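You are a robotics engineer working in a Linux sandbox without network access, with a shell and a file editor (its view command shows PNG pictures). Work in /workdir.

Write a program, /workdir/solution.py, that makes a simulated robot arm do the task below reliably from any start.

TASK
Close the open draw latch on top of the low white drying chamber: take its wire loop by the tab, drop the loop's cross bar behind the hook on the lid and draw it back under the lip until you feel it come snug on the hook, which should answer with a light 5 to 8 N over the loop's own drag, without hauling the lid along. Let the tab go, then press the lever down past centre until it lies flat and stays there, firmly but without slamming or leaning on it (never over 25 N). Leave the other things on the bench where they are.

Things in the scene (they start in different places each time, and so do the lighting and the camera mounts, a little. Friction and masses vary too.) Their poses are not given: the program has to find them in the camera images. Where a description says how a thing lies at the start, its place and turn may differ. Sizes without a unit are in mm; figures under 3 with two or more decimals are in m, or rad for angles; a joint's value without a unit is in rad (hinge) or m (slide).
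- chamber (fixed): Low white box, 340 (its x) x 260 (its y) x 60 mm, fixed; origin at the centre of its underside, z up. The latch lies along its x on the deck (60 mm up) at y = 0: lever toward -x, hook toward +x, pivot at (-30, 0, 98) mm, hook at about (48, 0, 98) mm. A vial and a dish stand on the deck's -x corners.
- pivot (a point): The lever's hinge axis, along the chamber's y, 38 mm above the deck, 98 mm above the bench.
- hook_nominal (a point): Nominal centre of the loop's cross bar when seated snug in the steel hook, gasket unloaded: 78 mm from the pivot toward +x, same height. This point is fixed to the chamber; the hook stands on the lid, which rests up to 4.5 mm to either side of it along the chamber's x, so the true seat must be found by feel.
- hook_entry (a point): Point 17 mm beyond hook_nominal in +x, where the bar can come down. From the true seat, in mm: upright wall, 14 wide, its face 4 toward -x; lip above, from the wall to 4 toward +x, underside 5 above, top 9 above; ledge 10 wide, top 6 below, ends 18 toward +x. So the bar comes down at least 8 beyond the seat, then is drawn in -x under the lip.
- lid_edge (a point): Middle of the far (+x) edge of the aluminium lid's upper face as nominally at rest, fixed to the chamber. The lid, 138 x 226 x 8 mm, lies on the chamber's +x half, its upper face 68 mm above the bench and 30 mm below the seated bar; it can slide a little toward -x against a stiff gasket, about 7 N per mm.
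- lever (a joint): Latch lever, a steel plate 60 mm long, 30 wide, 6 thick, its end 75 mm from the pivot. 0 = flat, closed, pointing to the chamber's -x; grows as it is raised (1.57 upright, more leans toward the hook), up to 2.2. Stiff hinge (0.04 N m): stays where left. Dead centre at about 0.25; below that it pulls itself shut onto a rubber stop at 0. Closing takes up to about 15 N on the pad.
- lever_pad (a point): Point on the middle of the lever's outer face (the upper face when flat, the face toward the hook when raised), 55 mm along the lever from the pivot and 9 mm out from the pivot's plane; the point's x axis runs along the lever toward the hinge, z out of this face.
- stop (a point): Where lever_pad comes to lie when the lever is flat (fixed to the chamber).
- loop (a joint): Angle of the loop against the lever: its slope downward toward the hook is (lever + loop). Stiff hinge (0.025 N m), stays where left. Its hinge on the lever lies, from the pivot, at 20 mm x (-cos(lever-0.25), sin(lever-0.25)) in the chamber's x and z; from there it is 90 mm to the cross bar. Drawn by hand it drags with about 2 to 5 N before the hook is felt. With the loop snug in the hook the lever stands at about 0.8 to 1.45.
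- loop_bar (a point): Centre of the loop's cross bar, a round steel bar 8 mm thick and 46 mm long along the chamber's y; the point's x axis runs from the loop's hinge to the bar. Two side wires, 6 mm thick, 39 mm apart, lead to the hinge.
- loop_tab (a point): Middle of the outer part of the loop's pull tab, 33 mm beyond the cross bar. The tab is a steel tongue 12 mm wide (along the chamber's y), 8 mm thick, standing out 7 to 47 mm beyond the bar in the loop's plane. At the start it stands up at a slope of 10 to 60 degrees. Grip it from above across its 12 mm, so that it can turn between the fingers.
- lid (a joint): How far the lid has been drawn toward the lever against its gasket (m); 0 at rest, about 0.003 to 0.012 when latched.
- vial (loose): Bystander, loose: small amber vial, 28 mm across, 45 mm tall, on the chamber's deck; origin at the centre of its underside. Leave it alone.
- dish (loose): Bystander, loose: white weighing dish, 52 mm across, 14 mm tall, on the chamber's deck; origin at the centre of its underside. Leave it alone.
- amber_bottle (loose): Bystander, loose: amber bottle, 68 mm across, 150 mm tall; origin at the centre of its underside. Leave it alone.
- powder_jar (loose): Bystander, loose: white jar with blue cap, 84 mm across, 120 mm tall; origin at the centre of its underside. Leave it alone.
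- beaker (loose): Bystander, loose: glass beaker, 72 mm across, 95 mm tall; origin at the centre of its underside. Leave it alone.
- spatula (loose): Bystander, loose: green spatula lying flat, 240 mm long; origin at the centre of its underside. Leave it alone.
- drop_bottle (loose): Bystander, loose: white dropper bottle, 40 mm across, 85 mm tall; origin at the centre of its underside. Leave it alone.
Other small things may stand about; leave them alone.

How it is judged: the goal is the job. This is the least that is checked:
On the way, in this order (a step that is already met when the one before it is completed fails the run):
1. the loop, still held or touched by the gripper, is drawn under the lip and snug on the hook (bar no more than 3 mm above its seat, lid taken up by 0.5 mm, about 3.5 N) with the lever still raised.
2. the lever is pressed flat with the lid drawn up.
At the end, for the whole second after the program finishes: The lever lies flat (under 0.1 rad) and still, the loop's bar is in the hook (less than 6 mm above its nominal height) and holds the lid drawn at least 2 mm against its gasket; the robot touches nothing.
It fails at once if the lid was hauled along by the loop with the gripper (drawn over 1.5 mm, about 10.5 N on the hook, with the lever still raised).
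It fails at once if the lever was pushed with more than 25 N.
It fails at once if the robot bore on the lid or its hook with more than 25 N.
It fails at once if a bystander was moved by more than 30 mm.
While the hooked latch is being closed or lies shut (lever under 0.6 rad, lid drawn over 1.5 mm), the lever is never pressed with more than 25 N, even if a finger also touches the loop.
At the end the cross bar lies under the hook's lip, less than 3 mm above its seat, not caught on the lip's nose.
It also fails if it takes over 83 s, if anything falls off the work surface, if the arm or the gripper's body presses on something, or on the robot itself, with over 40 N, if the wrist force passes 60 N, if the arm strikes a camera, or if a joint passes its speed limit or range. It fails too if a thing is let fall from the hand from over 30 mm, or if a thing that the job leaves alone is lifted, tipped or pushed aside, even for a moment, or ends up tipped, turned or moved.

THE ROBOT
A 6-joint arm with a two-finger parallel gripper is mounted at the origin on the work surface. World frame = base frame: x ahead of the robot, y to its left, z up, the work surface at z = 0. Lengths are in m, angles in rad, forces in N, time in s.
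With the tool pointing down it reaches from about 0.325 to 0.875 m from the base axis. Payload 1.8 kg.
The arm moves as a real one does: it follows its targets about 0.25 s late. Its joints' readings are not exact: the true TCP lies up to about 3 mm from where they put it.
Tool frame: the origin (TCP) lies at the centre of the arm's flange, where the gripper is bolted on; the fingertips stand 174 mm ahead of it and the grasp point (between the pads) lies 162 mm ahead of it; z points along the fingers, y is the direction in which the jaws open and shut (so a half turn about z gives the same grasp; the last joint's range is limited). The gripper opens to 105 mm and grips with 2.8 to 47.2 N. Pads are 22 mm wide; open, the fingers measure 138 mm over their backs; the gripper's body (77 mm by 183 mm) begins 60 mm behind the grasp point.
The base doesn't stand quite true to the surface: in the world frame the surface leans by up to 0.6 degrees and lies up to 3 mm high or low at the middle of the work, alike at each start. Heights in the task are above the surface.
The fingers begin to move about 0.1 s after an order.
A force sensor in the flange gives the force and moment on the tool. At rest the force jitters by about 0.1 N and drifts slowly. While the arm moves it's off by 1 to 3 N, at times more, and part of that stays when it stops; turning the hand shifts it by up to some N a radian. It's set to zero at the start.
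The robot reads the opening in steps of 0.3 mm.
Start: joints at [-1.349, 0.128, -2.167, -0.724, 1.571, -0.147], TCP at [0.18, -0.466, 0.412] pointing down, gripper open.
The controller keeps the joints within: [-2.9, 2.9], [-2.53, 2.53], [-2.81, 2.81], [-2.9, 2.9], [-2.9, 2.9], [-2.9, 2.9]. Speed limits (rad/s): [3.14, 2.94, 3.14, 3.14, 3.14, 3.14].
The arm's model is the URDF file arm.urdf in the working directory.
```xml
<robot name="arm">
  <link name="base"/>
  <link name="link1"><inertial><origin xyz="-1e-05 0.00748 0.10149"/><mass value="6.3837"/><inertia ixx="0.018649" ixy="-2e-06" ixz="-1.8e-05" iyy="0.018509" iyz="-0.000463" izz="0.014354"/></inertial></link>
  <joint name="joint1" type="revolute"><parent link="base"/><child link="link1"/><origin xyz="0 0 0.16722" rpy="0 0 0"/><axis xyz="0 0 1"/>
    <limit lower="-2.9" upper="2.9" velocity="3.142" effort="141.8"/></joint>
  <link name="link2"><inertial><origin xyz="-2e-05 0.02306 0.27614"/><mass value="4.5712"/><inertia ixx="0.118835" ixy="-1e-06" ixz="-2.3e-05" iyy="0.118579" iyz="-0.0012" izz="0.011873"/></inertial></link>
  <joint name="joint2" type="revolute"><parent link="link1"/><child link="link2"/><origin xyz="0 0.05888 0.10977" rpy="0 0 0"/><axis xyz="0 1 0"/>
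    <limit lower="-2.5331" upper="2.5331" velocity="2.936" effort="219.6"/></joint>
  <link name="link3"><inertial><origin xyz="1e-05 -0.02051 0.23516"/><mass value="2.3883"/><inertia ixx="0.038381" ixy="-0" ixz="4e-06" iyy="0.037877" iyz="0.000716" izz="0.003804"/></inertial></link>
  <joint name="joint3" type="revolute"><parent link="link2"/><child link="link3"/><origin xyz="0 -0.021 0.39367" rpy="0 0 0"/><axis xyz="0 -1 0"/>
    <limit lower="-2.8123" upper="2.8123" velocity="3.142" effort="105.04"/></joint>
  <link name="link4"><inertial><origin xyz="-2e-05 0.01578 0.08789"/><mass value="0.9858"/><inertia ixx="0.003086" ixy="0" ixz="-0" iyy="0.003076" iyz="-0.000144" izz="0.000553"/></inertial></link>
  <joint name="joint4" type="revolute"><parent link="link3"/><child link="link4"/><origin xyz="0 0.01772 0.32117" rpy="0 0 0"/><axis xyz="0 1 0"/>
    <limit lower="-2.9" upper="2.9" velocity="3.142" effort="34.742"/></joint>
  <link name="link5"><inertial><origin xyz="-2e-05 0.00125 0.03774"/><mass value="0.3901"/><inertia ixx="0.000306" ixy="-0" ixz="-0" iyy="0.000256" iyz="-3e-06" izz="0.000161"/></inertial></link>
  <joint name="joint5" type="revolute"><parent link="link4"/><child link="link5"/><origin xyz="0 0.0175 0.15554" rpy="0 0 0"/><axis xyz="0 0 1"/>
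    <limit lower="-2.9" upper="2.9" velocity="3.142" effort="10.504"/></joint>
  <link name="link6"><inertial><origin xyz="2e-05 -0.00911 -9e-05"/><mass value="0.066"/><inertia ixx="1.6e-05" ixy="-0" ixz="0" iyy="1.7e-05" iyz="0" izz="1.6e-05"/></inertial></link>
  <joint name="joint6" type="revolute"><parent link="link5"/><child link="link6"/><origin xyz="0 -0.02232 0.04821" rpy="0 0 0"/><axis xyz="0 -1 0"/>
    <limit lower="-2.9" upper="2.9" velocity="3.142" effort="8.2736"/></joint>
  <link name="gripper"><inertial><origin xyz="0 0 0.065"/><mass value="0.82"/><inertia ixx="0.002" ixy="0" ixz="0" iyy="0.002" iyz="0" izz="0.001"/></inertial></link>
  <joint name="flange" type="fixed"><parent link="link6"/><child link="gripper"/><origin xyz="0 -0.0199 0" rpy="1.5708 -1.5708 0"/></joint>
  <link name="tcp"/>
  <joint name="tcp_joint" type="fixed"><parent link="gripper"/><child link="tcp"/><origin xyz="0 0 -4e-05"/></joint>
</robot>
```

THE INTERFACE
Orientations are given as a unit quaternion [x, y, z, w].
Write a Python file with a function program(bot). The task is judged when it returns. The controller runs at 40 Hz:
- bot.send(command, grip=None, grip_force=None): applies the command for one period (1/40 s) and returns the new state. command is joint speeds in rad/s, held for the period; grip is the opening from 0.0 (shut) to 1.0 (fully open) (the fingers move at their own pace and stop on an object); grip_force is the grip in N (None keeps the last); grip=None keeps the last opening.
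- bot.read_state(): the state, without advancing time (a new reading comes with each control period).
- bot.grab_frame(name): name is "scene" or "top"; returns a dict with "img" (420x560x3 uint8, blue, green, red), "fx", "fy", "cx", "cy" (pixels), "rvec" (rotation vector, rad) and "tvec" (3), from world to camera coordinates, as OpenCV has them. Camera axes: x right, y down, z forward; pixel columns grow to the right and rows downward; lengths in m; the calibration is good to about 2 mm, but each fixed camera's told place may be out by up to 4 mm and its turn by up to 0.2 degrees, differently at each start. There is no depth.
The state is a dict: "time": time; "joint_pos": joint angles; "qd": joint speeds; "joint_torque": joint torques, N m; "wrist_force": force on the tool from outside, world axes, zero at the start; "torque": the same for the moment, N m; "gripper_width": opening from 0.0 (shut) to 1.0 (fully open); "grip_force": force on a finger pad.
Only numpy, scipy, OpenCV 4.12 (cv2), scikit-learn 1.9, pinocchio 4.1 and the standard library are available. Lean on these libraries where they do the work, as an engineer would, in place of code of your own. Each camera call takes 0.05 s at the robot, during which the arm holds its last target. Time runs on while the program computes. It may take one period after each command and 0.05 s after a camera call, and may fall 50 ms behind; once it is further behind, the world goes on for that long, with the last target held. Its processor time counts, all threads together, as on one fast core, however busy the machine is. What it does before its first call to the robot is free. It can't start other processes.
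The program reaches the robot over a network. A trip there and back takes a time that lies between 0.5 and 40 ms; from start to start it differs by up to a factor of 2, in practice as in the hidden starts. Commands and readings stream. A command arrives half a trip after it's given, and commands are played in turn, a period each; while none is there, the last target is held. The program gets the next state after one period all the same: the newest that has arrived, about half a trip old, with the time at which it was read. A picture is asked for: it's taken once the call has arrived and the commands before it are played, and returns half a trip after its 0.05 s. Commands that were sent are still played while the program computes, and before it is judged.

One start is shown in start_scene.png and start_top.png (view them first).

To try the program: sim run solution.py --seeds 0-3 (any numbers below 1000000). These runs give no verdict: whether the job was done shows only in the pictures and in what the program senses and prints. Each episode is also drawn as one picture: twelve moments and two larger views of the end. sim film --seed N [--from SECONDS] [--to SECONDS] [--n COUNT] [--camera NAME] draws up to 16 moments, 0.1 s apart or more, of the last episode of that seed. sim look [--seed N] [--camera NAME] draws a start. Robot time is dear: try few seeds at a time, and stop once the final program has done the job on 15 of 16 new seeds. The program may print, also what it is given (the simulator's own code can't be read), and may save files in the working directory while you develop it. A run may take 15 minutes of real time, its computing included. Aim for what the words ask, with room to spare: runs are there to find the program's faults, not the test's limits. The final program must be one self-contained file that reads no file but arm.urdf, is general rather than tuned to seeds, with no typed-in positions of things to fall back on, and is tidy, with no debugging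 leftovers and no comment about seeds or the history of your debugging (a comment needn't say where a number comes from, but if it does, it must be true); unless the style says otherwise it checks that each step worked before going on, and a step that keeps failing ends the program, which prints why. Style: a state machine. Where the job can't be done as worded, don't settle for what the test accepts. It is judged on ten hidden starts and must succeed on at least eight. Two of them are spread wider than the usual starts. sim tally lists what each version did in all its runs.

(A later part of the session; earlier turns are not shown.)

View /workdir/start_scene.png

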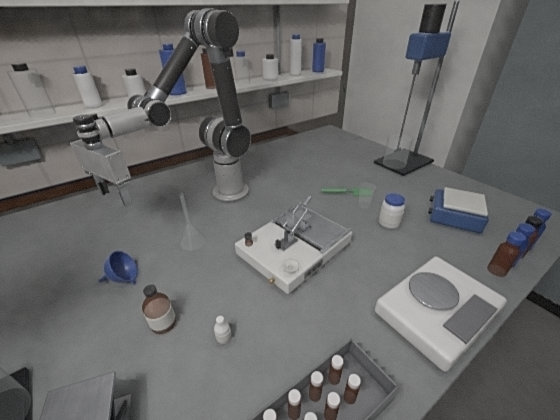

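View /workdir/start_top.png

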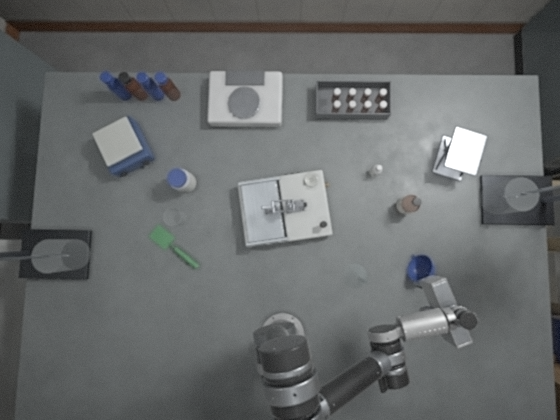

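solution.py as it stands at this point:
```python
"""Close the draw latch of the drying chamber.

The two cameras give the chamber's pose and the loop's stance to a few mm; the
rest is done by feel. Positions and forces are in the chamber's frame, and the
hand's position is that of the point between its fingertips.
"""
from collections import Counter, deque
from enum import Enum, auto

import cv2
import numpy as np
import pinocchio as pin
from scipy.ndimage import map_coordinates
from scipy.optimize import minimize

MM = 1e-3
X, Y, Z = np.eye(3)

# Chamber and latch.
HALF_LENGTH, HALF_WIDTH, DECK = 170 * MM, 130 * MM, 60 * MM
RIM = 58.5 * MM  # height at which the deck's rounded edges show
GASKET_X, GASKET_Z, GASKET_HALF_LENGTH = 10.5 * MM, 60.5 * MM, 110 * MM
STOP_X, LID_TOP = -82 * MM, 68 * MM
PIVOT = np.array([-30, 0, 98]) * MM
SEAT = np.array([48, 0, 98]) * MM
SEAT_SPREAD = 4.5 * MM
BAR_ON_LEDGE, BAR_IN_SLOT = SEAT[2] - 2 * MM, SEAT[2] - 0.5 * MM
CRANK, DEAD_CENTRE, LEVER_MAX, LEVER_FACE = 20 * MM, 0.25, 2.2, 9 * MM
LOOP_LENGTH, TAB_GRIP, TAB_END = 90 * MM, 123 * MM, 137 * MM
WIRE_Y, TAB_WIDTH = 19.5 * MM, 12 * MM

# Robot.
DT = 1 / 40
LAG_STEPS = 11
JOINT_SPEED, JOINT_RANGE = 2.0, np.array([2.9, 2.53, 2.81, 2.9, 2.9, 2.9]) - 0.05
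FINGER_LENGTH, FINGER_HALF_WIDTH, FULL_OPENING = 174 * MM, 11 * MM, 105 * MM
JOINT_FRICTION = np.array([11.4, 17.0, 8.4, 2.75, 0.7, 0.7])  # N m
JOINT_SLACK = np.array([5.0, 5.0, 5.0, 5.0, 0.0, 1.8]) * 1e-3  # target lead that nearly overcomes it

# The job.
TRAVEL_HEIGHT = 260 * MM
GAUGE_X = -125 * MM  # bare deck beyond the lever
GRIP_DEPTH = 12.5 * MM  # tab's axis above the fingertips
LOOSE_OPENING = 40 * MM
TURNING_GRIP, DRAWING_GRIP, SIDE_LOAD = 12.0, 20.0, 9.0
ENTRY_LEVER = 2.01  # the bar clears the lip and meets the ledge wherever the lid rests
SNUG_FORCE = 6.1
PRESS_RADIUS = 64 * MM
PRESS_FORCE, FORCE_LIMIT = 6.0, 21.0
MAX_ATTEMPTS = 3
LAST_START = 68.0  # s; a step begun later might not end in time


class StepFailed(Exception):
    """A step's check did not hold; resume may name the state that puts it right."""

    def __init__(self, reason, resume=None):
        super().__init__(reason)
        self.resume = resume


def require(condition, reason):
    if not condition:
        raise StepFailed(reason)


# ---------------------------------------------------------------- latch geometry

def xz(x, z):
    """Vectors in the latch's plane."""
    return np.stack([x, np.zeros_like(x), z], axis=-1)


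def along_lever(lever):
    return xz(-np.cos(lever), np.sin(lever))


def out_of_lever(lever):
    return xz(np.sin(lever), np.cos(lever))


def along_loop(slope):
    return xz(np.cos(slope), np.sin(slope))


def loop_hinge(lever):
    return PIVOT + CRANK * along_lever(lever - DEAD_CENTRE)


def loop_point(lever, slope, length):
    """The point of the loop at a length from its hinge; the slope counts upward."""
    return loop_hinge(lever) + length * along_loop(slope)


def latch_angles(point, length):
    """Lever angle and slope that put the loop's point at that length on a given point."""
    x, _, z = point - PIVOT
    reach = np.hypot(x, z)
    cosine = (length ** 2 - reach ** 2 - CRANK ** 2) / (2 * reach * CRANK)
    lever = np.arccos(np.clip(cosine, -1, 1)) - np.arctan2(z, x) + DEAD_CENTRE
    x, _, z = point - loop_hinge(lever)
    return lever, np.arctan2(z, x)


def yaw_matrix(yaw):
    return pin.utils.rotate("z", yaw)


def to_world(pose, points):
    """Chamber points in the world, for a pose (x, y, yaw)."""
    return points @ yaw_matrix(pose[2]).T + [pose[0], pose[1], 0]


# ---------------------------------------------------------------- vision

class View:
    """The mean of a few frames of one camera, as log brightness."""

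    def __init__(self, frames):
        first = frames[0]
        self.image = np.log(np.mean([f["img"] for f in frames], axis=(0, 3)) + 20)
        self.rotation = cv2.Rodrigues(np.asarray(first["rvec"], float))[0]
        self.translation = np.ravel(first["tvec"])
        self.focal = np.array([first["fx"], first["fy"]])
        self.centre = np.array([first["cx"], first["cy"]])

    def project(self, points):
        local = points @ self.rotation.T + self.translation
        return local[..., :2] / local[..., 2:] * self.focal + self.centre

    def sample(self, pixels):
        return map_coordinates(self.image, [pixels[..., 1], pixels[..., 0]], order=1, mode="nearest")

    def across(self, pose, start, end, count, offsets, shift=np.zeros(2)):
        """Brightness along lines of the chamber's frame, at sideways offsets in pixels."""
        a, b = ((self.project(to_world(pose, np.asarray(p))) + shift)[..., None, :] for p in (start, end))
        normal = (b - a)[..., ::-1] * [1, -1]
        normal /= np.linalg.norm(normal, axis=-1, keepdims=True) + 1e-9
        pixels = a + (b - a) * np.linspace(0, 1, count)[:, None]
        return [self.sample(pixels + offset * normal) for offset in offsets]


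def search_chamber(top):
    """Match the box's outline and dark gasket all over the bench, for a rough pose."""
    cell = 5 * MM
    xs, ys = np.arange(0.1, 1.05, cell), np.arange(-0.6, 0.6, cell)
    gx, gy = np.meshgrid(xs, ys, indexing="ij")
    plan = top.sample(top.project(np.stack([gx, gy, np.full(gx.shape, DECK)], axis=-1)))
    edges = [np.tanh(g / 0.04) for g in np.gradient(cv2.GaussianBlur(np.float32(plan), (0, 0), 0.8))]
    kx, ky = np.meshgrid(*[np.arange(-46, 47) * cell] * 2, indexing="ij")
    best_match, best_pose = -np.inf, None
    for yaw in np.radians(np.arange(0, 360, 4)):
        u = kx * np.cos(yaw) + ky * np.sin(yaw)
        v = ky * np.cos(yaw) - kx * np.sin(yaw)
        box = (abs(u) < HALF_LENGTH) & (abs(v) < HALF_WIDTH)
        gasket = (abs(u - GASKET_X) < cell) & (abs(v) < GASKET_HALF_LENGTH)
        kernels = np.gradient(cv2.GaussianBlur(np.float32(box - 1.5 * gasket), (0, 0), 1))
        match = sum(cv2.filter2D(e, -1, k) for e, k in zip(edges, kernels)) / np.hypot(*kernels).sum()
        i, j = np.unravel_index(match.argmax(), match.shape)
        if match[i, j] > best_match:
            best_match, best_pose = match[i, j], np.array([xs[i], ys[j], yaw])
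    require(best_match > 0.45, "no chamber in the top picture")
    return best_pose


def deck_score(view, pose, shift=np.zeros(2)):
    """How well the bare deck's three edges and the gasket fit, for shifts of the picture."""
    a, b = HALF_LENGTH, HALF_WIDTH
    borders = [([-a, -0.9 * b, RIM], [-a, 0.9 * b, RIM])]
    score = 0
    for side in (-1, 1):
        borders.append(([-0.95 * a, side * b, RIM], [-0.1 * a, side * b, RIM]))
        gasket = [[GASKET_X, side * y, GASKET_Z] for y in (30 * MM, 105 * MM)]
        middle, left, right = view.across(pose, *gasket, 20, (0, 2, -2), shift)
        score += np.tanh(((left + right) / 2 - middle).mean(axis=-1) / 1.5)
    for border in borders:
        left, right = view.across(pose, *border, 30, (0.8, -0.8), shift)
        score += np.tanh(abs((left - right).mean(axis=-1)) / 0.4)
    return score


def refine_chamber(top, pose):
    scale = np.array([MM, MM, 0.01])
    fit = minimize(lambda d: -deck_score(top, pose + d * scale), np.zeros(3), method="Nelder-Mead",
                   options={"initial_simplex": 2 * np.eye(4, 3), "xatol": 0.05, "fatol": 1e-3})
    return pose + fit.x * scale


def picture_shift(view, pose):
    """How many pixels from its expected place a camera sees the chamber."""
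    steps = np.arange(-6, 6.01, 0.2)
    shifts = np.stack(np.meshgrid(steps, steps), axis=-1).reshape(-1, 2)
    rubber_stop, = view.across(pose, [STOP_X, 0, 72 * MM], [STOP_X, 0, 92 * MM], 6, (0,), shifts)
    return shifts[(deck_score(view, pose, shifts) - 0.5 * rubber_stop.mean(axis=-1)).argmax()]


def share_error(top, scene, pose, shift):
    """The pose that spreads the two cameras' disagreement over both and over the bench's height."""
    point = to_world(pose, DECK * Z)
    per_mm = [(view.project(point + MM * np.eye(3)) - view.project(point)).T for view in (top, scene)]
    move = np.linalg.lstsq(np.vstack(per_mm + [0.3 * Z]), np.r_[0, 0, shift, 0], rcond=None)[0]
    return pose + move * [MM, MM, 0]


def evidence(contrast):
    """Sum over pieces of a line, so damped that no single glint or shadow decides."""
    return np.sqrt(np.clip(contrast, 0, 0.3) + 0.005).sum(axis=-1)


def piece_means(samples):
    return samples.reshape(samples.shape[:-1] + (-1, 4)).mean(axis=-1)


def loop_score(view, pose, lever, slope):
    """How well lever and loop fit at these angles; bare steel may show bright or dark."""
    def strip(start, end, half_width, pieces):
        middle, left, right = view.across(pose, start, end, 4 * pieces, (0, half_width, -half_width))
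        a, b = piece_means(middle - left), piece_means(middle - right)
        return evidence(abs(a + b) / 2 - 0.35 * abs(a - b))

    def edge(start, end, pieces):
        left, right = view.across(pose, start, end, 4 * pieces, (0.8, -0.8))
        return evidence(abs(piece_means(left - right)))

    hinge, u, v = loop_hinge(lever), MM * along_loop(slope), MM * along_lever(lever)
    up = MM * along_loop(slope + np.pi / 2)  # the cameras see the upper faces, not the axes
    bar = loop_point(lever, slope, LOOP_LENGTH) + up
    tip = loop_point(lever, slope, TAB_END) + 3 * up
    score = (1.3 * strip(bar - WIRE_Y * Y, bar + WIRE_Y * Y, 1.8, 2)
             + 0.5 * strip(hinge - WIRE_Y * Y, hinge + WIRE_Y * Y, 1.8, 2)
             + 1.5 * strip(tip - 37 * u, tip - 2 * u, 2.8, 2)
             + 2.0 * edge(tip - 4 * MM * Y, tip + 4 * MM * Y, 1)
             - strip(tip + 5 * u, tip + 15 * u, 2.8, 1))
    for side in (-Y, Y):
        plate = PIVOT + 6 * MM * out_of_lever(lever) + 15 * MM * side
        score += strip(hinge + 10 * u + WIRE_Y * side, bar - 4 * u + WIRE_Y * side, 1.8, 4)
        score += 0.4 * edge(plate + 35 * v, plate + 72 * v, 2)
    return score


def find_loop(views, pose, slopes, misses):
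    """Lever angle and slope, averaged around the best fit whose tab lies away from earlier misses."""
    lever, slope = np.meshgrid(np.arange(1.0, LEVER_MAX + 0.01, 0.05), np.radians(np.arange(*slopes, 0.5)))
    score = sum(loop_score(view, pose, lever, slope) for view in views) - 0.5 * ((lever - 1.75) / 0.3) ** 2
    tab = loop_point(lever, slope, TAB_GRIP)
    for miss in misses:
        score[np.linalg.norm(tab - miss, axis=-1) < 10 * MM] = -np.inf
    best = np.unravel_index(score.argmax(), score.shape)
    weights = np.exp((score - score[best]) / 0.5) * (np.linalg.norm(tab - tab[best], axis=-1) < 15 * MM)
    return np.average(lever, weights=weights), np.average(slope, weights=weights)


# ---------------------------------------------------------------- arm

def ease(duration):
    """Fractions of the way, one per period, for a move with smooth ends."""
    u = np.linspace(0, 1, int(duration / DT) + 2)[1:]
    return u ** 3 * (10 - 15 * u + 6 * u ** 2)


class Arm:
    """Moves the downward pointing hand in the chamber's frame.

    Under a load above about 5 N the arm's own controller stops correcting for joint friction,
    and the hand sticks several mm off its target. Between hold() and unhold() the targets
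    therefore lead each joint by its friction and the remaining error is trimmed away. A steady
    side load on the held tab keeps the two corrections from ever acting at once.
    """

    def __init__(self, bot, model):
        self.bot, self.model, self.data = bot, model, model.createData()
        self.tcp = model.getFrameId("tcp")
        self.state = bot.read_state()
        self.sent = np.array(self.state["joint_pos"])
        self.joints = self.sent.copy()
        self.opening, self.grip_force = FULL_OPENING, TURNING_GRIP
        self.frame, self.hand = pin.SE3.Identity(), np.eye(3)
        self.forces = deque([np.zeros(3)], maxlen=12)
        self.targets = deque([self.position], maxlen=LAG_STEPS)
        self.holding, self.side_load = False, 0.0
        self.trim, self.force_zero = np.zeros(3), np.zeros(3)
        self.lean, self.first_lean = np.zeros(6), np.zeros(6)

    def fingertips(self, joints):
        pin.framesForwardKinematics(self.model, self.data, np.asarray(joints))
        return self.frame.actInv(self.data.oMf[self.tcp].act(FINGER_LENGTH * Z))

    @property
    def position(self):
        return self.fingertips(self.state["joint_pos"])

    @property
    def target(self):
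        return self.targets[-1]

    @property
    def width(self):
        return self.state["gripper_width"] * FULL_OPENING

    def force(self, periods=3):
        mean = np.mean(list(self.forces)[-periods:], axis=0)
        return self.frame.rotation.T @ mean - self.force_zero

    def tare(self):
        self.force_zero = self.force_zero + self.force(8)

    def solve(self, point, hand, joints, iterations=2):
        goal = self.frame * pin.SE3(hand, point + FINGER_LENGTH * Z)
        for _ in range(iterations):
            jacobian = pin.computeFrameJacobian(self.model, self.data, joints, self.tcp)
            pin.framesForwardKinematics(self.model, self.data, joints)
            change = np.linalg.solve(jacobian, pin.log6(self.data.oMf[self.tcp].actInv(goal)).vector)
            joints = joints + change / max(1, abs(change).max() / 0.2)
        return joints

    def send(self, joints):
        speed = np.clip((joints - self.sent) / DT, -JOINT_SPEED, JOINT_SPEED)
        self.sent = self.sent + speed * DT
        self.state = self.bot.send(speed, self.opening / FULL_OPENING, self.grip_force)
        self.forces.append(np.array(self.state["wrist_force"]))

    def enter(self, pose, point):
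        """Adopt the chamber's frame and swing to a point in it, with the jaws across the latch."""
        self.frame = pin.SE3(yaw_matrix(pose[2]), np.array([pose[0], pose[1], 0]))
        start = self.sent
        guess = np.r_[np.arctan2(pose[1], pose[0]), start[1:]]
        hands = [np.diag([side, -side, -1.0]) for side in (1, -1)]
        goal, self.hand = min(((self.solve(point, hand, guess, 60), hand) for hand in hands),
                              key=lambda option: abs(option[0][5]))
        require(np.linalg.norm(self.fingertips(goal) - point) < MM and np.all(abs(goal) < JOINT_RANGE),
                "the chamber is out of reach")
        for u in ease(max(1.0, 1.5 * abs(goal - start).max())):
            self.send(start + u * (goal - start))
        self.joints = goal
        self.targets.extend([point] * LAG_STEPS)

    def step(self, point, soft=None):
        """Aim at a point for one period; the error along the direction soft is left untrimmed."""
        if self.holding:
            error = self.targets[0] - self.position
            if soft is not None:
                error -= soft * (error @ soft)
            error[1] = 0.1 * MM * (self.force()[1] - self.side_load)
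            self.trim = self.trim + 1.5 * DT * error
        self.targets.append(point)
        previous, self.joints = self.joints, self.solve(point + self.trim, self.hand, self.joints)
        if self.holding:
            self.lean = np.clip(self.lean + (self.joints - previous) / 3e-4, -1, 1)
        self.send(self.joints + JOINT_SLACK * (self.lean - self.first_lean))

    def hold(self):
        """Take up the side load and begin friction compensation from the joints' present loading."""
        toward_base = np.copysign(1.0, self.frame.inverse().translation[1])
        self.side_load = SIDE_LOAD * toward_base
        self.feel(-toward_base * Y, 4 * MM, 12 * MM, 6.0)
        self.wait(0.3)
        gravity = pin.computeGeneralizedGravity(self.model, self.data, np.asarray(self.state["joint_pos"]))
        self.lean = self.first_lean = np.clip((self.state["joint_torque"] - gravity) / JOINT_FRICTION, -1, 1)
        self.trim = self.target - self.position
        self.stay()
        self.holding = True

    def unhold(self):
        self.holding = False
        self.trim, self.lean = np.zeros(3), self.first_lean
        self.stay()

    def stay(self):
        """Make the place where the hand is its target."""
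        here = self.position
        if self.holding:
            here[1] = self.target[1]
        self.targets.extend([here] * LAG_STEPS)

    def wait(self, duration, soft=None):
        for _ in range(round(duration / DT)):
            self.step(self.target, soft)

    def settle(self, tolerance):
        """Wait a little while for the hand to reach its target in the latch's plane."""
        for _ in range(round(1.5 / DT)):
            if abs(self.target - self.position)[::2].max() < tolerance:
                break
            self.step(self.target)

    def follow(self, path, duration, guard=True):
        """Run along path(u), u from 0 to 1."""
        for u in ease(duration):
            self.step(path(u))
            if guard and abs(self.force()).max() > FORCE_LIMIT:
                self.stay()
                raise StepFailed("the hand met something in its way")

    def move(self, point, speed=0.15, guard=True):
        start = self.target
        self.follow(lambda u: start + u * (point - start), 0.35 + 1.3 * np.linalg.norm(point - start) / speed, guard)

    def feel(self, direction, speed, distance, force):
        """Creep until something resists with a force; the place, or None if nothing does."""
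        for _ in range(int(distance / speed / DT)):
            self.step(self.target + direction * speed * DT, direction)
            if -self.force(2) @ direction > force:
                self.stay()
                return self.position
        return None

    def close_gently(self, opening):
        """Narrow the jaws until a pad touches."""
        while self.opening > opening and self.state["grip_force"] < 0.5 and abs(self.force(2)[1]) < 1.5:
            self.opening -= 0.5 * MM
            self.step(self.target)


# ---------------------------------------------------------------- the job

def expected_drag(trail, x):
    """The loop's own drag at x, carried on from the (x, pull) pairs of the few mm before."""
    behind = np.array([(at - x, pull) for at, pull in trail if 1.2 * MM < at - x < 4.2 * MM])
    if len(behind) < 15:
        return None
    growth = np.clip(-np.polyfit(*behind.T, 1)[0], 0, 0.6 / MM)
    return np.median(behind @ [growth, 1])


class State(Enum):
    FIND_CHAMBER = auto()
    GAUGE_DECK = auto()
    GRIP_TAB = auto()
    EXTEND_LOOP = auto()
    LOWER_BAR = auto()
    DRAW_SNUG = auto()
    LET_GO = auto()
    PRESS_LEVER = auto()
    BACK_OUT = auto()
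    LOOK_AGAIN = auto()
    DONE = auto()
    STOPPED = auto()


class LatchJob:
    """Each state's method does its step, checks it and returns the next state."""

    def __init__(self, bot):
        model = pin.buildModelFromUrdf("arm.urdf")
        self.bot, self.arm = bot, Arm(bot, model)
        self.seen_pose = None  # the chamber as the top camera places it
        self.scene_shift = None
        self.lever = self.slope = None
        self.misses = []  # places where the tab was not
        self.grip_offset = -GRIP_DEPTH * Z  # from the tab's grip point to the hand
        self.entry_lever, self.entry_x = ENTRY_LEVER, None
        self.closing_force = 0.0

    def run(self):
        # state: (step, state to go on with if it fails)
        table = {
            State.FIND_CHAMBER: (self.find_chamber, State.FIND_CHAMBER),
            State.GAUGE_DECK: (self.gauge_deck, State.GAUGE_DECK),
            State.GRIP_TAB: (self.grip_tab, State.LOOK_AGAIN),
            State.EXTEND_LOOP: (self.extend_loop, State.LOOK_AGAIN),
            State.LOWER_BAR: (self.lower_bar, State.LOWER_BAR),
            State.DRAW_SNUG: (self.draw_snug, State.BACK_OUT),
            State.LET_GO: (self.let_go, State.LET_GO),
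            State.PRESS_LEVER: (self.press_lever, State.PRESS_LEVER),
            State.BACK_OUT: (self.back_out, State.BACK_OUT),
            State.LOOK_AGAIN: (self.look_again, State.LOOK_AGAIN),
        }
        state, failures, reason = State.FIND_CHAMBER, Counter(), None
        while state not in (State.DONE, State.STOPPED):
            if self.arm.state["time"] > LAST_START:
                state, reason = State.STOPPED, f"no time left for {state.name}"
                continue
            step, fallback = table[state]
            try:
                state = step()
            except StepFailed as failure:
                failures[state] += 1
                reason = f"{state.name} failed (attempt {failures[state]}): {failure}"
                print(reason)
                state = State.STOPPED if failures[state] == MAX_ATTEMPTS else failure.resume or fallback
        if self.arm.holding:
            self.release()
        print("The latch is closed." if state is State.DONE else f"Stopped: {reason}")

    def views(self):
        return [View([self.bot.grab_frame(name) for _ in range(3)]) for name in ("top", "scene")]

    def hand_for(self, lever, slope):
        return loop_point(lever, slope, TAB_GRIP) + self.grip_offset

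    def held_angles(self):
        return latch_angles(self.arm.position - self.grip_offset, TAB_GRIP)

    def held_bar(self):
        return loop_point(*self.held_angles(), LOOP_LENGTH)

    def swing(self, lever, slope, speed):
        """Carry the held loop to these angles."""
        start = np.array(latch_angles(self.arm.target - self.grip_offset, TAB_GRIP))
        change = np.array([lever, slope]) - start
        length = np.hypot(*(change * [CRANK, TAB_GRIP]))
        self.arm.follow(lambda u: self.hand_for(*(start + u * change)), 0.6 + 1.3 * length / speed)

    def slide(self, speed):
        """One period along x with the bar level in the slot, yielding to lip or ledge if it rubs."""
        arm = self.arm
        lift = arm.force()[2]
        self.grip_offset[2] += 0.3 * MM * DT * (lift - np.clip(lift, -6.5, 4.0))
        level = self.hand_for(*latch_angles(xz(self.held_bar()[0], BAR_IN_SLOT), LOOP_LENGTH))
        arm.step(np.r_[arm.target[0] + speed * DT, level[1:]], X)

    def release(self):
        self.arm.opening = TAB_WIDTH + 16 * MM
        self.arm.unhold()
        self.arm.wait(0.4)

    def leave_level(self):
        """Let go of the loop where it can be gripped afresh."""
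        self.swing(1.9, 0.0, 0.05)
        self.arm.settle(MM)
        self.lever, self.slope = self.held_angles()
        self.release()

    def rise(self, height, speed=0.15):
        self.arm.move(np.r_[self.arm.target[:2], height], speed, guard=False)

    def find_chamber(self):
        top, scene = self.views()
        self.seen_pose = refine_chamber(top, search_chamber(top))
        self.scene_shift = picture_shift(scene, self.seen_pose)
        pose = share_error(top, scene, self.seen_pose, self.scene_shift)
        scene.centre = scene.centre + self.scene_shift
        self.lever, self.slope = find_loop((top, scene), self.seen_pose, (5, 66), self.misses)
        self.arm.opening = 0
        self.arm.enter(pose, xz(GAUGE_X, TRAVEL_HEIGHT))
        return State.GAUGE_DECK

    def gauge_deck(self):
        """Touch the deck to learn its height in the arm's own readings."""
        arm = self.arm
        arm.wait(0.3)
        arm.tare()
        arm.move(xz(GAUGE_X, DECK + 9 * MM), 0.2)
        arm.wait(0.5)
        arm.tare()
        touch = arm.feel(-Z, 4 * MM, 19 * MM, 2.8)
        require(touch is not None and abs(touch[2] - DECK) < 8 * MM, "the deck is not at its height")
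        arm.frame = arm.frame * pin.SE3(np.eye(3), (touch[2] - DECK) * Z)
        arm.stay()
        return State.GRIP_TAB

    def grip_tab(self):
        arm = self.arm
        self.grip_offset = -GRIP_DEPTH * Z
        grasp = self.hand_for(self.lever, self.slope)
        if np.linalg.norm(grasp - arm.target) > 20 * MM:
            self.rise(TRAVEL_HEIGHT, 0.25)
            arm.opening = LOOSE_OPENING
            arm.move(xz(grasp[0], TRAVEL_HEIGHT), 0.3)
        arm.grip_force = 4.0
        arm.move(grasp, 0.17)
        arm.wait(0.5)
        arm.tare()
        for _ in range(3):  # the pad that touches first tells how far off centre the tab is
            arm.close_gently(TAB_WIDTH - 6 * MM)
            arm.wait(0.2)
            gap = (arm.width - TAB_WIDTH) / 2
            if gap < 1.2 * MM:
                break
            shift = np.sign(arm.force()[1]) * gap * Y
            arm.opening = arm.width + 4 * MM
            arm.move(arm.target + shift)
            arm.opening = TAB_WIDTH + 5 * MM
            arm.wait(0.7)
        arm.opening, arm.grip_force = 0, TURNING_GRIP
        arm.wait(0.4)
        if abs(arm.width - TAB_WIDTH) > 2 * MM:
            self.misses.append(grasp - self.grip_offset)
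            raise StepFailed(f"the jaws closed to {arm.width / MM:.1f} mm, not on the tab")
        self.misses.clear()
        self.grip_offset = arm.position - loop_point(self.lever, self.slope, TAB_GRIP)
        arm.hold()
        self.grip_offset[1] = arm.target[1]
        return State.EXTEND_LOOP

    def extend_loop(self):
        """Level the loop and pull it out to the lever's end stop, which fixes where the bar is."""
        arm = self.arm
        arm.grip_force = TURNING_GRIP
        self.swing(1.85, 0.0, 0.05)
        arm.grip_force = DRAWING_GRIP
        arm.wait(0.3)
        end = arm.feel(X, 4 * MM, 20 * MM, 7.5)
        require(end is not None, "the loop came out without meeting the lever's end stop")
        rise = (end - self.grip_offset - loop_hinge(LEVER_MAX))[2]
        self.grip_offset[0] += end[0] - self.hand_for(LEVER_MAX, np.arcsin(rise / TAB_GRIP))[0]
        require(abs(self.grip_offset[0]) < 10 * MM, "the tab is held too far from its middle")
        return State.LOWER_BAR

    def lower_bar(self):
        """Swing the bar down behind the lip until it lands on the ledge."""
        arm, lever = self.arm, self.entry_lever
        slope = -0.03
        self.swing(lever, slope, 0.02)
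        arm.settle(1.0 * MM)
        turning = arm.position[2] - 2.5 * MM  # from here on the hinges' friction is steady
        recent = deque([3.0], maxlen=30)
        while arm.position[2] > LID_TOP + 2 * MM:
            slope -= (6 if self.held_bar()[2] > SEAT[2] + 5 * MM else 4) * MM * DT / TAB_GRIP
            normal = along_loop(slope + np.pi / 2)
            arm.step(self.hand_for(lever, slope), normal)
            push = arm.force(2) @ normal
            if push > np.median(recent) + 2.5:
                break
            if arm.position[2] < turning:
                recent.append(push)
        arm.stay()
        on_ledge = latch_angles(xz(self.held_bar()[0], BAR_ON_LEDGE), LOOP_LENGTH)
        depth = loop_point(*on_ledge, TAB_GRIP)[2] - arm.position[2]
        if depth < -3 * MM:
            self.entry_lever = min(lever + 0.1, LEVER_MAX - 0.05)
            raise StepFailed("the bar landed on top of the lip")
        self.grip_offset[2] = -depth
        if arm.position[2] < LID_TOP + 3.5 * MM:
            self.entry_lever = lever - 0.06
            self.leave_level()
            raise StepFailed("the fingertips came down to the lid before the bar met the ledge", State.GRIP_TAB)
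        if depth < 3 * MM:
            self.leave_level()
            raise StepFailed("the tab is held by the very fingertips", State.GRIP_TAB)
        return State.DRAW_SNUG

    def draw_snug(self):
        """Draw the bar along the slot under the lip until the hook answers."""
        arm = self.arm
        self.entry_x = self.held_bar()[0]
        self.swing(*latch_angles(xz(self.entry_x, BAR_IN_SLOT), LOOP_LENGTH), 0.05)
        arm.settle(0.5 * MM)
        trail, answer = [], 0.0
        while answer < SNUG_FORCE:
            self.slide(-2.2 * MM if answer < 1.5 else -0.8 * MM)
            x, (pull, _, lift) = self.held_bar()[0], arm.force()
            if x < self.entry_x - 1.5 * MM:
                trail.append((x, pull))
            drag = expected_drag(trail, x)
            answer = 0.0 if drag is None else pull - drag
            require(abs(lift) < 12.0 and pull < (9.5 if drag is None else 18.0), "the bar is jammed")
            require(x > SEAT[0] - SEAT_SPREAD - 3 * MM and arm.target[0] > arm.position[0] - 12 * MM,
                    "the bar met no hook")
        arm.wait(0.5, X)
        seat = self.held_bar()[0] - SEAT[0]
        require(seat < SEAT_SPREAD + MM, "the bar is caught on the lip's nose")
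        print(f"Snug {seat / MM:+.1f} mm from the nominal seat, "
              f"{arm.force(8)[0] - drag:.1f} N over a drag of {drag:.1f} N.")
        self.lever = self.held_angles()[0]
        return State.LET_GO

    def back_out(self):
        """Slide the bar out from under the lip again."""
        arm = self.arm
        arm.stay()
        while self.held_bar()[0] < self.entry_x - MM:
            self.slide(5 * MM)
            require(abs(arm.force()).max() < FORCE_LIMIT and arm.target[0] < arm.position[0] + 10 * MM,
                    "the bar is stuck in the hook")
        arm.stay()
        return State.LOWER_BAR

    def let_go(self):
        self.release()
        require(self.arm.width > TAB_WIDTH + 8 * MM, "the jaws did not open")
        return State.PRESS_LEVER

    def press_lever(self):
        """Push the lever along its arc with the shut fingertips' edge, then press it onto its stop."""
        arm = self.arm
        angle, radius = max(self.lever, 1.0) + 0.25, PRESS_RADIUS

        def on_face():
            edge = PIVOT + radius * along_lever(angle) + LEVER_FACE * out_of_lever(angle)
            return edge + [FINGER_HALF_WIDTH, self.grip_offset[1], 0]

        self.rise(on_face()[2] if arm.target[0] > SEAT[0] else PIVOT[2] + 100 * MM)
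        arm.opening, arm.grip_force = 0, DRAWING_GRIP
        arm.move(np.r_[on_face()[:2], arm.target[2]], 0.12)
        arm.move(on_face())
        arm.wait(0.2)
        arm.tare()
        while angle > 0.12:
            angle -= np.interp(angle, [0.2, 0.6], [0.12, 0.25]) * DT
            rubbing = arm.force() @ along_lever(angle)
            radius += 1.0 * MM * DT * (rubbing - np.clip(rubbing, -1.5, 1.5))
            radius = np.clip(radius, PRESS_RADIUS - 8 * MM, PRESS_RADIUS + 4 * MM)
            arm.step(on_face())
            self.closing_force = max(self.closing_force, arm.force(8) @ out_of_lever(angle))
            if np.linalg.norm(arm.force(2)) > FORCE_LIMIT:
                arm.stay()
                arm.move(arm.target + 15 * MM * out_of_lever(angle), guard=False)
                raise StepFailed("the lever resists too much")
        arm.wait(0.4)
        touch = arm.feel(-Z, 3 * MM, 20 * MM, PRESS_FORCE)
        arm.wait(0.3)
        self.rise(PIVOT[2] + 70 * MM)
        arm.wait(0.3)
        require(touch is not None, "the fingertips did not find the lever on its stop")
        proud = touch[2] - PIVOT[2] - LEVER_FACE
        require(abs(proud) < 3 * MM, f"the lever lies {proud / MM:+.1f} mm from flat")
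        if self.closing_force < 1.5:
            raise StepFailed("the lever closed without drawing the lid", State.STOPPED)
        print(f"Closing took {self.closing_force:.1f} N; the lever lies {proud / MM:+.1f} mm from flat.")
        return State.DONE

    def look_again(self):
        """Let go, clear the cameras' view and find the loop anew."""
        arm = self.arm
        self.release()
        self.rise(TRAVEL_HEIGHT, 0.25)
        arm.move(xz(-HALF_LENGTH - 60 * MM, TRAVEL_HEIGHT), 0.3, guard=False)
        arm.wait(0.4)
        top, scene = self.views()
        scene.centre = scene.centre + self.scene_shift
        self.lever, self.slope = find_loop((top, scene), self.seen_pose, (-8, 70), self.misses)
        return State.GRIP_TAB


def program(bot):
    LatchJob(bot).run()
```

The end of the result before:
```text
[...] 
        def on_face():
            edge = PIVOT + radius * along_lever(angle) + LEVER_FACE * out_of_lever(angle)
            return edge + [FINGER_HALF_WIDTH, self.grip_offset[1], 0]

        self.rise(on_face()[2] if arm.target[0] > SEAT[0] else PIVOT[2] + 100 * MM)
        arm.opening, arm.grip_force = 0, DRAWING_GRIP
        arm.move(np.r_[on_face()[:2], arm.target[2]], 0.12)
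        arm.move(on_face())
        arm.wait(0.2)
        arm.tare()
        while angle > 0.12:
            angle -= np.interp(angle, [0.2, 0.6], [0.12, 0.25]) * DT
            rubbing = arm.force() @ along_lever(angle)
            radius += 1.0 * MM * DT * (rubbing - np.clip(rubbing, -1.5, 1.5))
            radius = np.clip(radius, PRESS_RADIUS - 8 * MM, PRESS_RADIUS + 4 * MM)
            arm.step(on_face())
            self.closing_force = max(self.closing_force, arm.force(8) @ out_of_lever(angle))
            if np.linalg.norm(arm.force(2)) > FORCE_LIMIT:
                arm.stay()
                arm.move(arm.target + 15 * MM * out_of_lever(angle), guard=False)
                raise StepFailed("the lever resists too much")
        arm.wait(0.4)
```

```bash
cd /workdir; python3 - <<'E'
s=open('solution.py').read()
for a,b in (("else 18.0)","else 20.0)"),
 ("side load on the held tab keeps the two corrections from ever acting at once.","side load on the held tab keeps the controller's own correction from cutting in on top."),
 ("""        self.trim, self.force_zero = np.zeros(3), np.zeros(3)
        self.lean, self.first_lean = np.zeros(6), np.zeros(6)
""","""        self.force_zero = np.zeros(3)
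        self.trim = np.zeros(3)  # integrated error, added to the target
        self.lean, self.first_lean = np.zeros(6), np.zeros(6)  # share of each joint's friction taken up, -1 to 1
""")):
    assert s.count(a)==1; s=s.replace(a,b)
open('solution.py','w').write(s)
E
cat > dev/fin.py <<'E'
import sys,glob,os,cv2,numpy as np
T=[]
for s in sys.argv[1:]:
    im=cv2.imread(max(glob.glob(f'pics/film_*_{s}.png'),key=os.path.getmtime))
    c=cv2.resize(im[675+170:675+350,600+240:600+440],None,fx=2.4,fy=2.4,interpolation=cv2.INTER_CUBIC); cv2.putText(c,s,(5,22),0,.8,(0,255,255),2); T.append(c)
cv2.imwrite('/tmp/f.png',np.vstack([np.hstack(T[i:i+4]) for i in range(0,len(T),4)]))
E
sim run solution.py --seeds 100-107 | grep -v -e drawn -e printed: | sed 's/(forces smoothed.*limit)//'; python3 dev/fin.py $(seq 100 107)
```

View /tmp/f.png

```text
seed 100: ran (53.28 s, 0.51 s of it while the program computed)
  peaks : {'wrist_N': 16.21, 'joint_speed': 0.38}
    Snug +3.2 mm from the nominal seat, 6.6 N over a drag of 4.2 N.
    Closing took 11.9 N; the lever lies -0.3 mm from flat.
    The latch is closed.
seed 101: ran (50.78 s, 0.5 s of it while the program computed)
  peaks : {'wrist_N': 17.2, 'joint_speed': 0.37}
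    Snug -3.0 mm from the nominal seat, 6.7 N over a drag of 8.0 N.
    Closing took 4.4 N; the lever lies -0.3 mm from flat.
    The latch is closed.
seed 102: ran (51.91 s, 0.42 s of it while the program computed)
  peaks : {'wrist_N': 15.09, 'joint_speed': 0.38}
    Snug +0.7 mm from the nominal seat, 7.2 N over a drag of 4.1 N.
    Closing took 8.5 N; the lever lies -0.4 mm from flat.
    The latch is closed.
seed 103: ran (51.92 s, 0.48 s of it while the program computed)
  peaks : {'wrist_N': 15.93, 'joint_speed': 0.37}
    Snug +2.0 mm from the nominal seat, 6.4 N over a drag of 5.0 N.
    Closing took 9.4 N; the lever lies -0.4 mm from flat.
    The latch is closed.
seed 104: ran (55.84 s, 0.53 s of it while the program computed)
  peaks : {'wrist_N': 18.62, 'joint_speed': 0.38}
    Snug -2.2 mm from the nominal seat, 6.7 N over a drag of 7.3 N.
    Closing took 5.2 N; the lever lies -0.3 mm from flat.
    The latch is closed.
seed 105: ran (53.29 s, 0.47 s of it while the program computed)
  peaks : {'wrist_N': 17.0, 'joint_speed': 0.38}
    Snug -2.3 mm from the nominal seat, 6.5 N over a drag of 6.6 N.
    Closing took 6.3 N; the lever lies -0.3 mm from flat.
    The latch is closed.
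seed 106: ran (53.34 s, 0.51 s of it while the program computed)
  peaks : {'wrist_N': 14.62, 'joint_speed': 0.38}
    Snug +3.0 mm from the nominal seat, 6.7 N over a drag of 4.2 N.
    Closing took 11.0 N; the lever lies -0.3 mm from flat.
    The latch is closed.
seed 107: ran (54.6 s, 0.51 s of it while the program computed)
  peaks : {'wrist_N': 15.26, 'joint_speed': 0.37}
    Snug -1.1 mm from the nominal seat, 6.4 N over a drag of 6.3 N.
    Closing took 5.8 N; the lever lies -0.3 mm from flat.
    The latch is closed.
8 run
```

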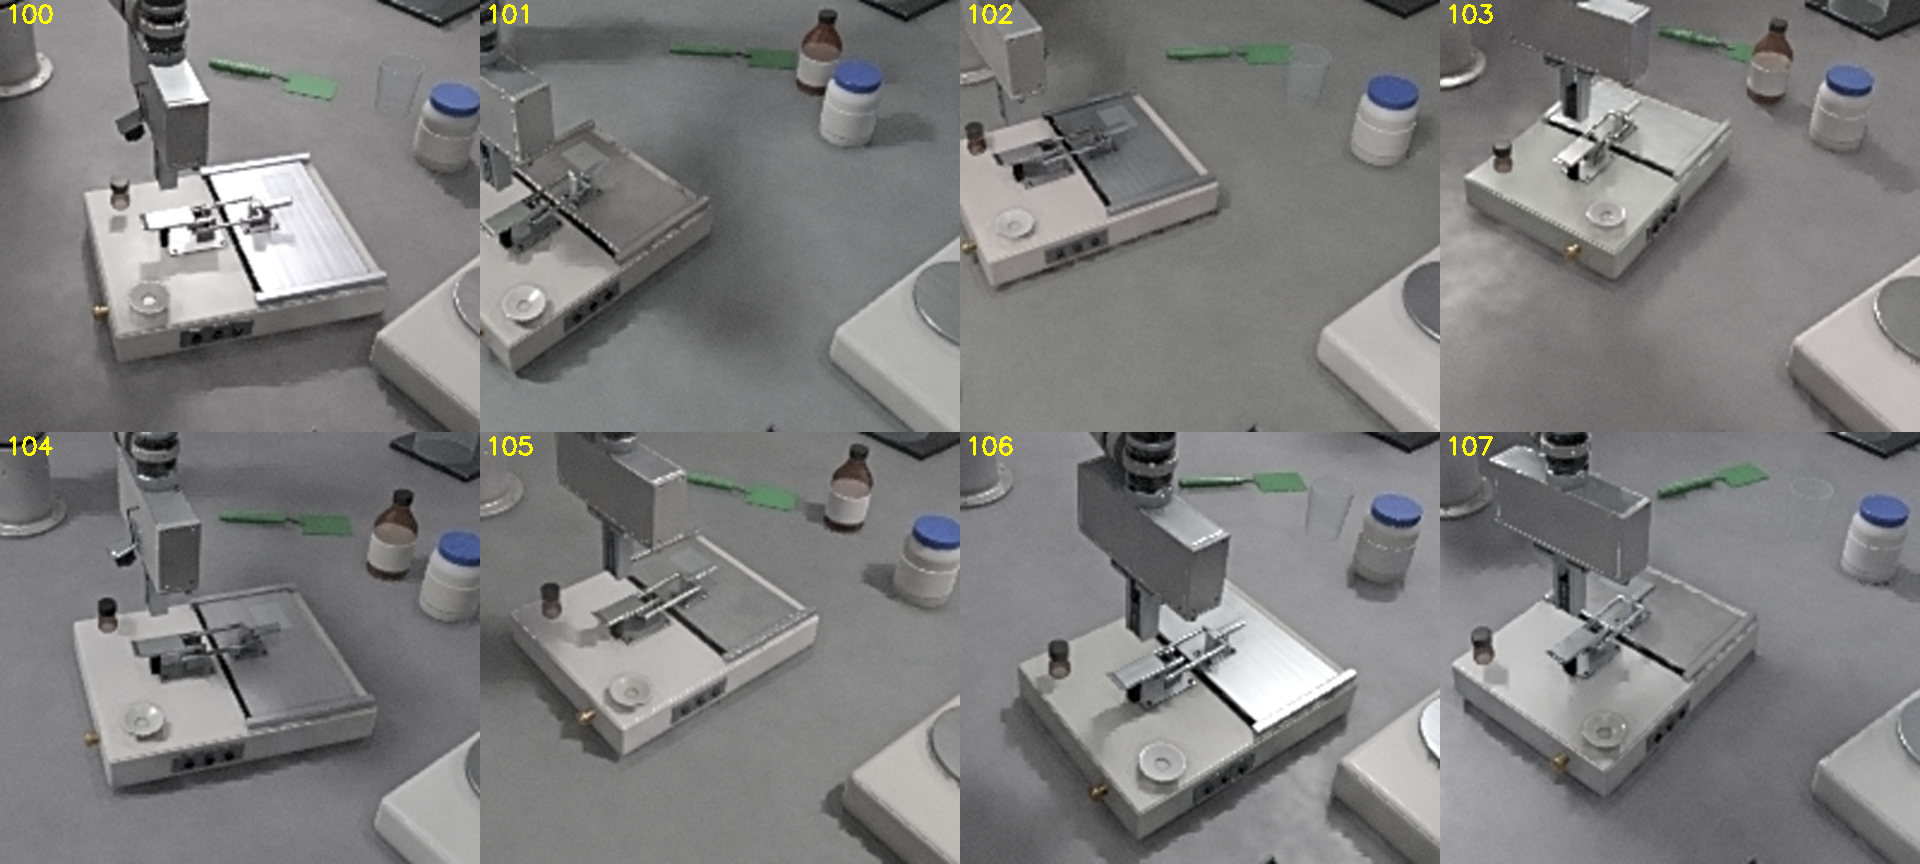

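```bash
cd /workdir; sim run solution.py --seeds 108-115 | grep -v -e drawn -e printed: | sed 's/(forces smoothed.*limit)//'; sed -i 's/600+240:600+440/600+215:600+415/' dev/fin.py; python3 dev/fin.py $(seq 108 115); sim tally solution.py
```

View /tmp/f.png

```text
seed 108: ran (54.53 s, 0.58 s of it while the program computed)
  peaks : {'wrist_N': 16.55, 'joint_speed': 0.38}
    Snug -3.4 mm from the nominal seat, 6.4 N over a drag of 7.0 N.
    Closing took 4.1 N; the lever lies -0.3 mm from flat.
    The latch is closed.
seed 109: ran (54.31 s, 0.46 s of it while the program computed)
  peaks : {'wrist_N': 15.32, 'joint_speed': 0.38}
    Snug -0.2 mm from the nominal seat, 6.3 N over a drag of 5.7 N.
    Closing took 7.9 N; the lever lies -0.3 mm from flat.
    The latch is closed.
seed 110: ran (54.28 s, 0.38 s of it while the program computed)
  peaks : {'wrist_N': 16.95, 'joint_speed': 0.38}
    Snug -3.4 mm from the nominal seat, 6.7 N over a drag of 7.9 N.
    Closing took 4.4 N; the lever lies -0.3 mm from flat.
    The latch is closed.
seed 111: ran (64.84 s, 0.44 s of it while the program computed)
  peaks : {'wrist_N': 18.45, 'joint_speed': 0.38}
    LOWER_BAR failed (attempt 1): the tab is held by the very fingertips
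    Snug +1.1 mm from the nominal seat, 6.6 N over a drag of 5.3 N.
    Closing took 8.4 N; the lever lies -0.3 mm from flat.
    The latch is closed.
seed 112: ran (55.13 s, 0.42 s of it while the program computed)
  peaks : {'wrist_N': 17.87, 'joint_speed': 0.38}
    Snug -5.0 mm from the nominal seat, 5.4 N over a drag of 8.3 N.
    Closing took 4.3 N; the lever lies -0.3 mm from flat.
    The latch is closed.
seed 113: ran (72.62 s, 0.51 s of it while the program computed)
  peaks : {'wrist_N': 15.3, 'joint_speed': 0.38}
    LOWER_BAR failed (attempt 1): the fingertips came down to the lid before the bar met the ledge
    Snug -1.5 mm from the nominal seat, 6.5 N over a drag of 5.6 N.
    Closing took 6.0 N; the lever lies -0.3 mm from flat.
    The latch is closed.
seed 114: ran (52.97 s, 0.48 s of it while the program computed)
  peaks : {'wrist_N': 17.32, 'joint_speed': 0.37}
    Snug -0.2 mm from the nominal seat, 6.4 N over a drag of 6.1 N.
    Closing took 7.1 N; the lever lies -0.3 mm from flat.
    The latch is closed.
seed 115: ran (54.88 s, 0.42 s of it while the program computed)
  peaks : {'wrist_N': 19.03, 'joint_speed': 0.37}
    Snug -5.7 mm from the nominal seat, 6.7 N over a drag of 10.0 N.
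    Closing took 2.2 N; the lever lies -0.3 mm from flat.
    The latch is closed.
8 run
version 1, dev/grab.py: 4 runs, on seeds 0-3; peak wrist force 0 N, highest fall 0 mm, largest shift of a thing to be left alone 0 mm
version 2, dev/grab.py: 20 runs, on seeds 4-23; peak wrist force 0 N, highest fall 0 mm, largest shift of a thing to be left alone 0 mm
version 3, dev/exp1.py: 1 runs, on seeds 5; peak wrist force 15 N, highest fall 0 mm, largest shift of a thing to be left alone 0 mm
version 4, dev/t.py: 1 runs, on seeds 5; peak wrist force 14 N, highest fall 0 mm, largest shift of a thing to be left alone 0 mm
version 5, dev/t.py: 3 runs, on seeds 0-2; peak wrist force 26 N, highest fall 0 mm, largest shift of a thing to be left alone 0 mm
version 6, dev/t.py: 6 runs, on seeds 1,3,8-9,16,22; peak wrist force 52 N, highest fall 0 mm, largest shift of a thing to be left alone 0 mm
version 7, dev/sag.py: 1 runs, on seeds 8; peak wrist force 0 N, highest fall 0 mm, largest shift of a thing to be left alone 0 mm
version 8, dev/t.py: 6 runs, on seeds 3,10,14-15,17,22; peak wrist force 19 N, highest fall 0 mm, largest shift of a thing to be left alone 0 mm
version 9, dev/t.py: 4 runs, on seeds 4,11,19,23; peak wrist force 17 N, highest fall 0 mm, largest shift of a thing to be left alone 0 mm
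version 10, dev/t.py: 1 runs, on seeds 11; peak wrist force 17 N, highest fall 0 mm, largest shift of a thing to be left alone 0 mm
version 11, solution.py as it stands: 16 runs, on seeds 100-115; peak wrist force 19 N, highest fall 0 mm, largest shift of a thing to be left alone 0 mm
```

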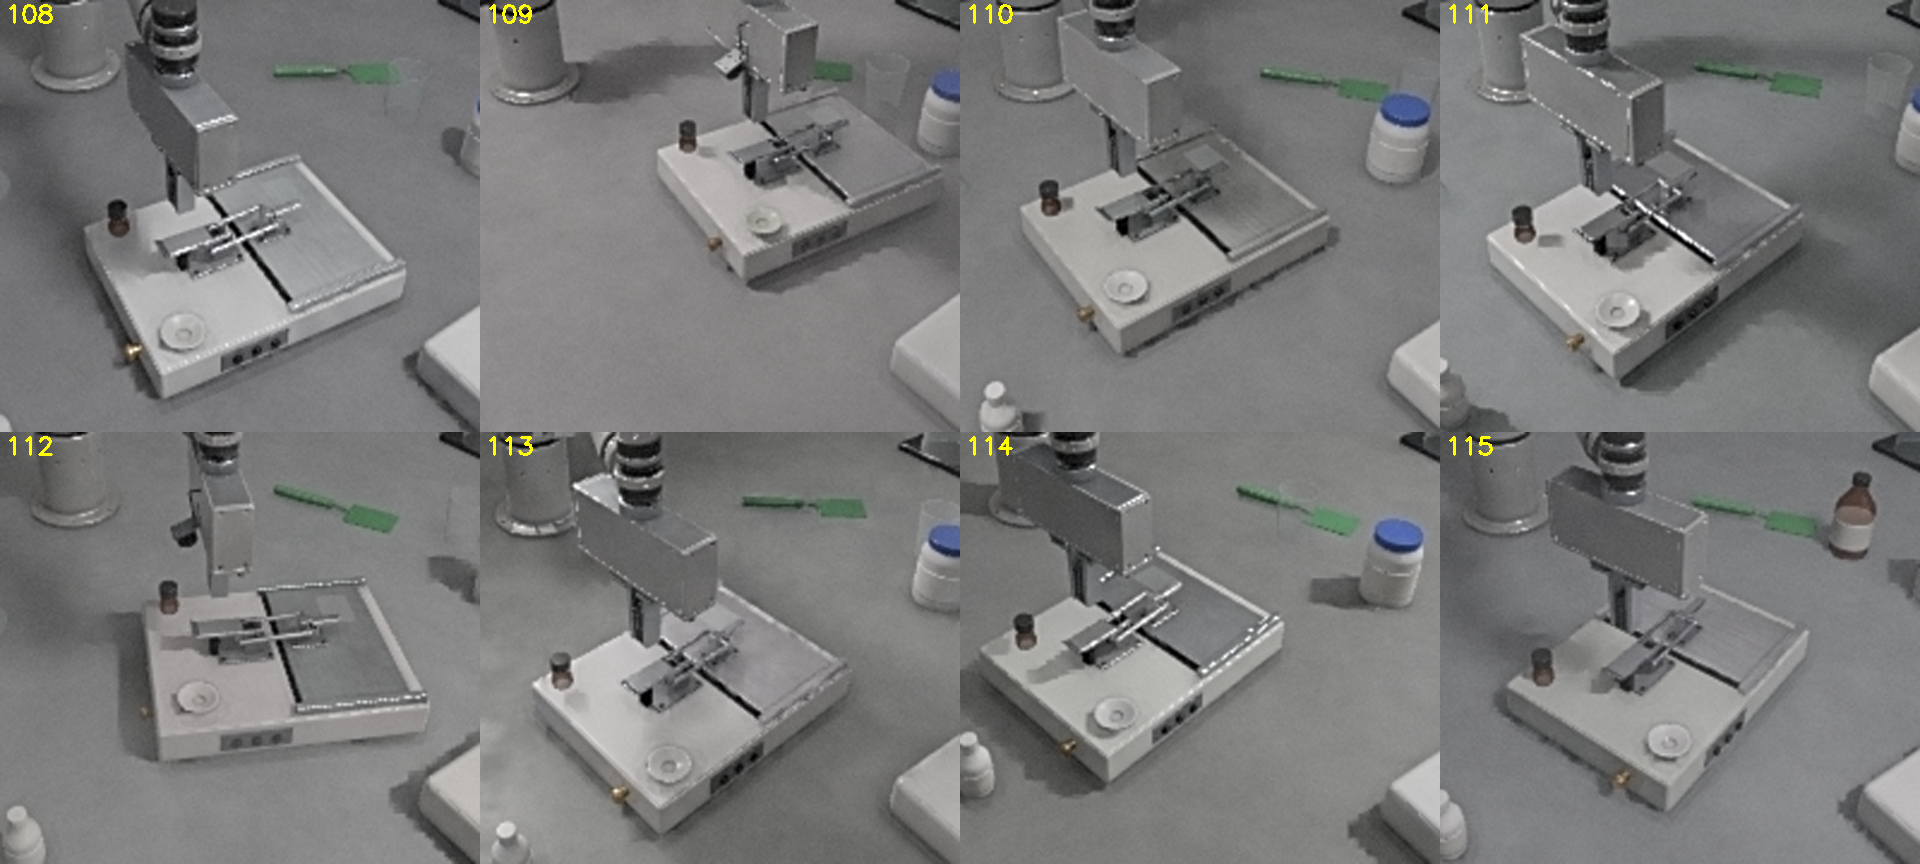

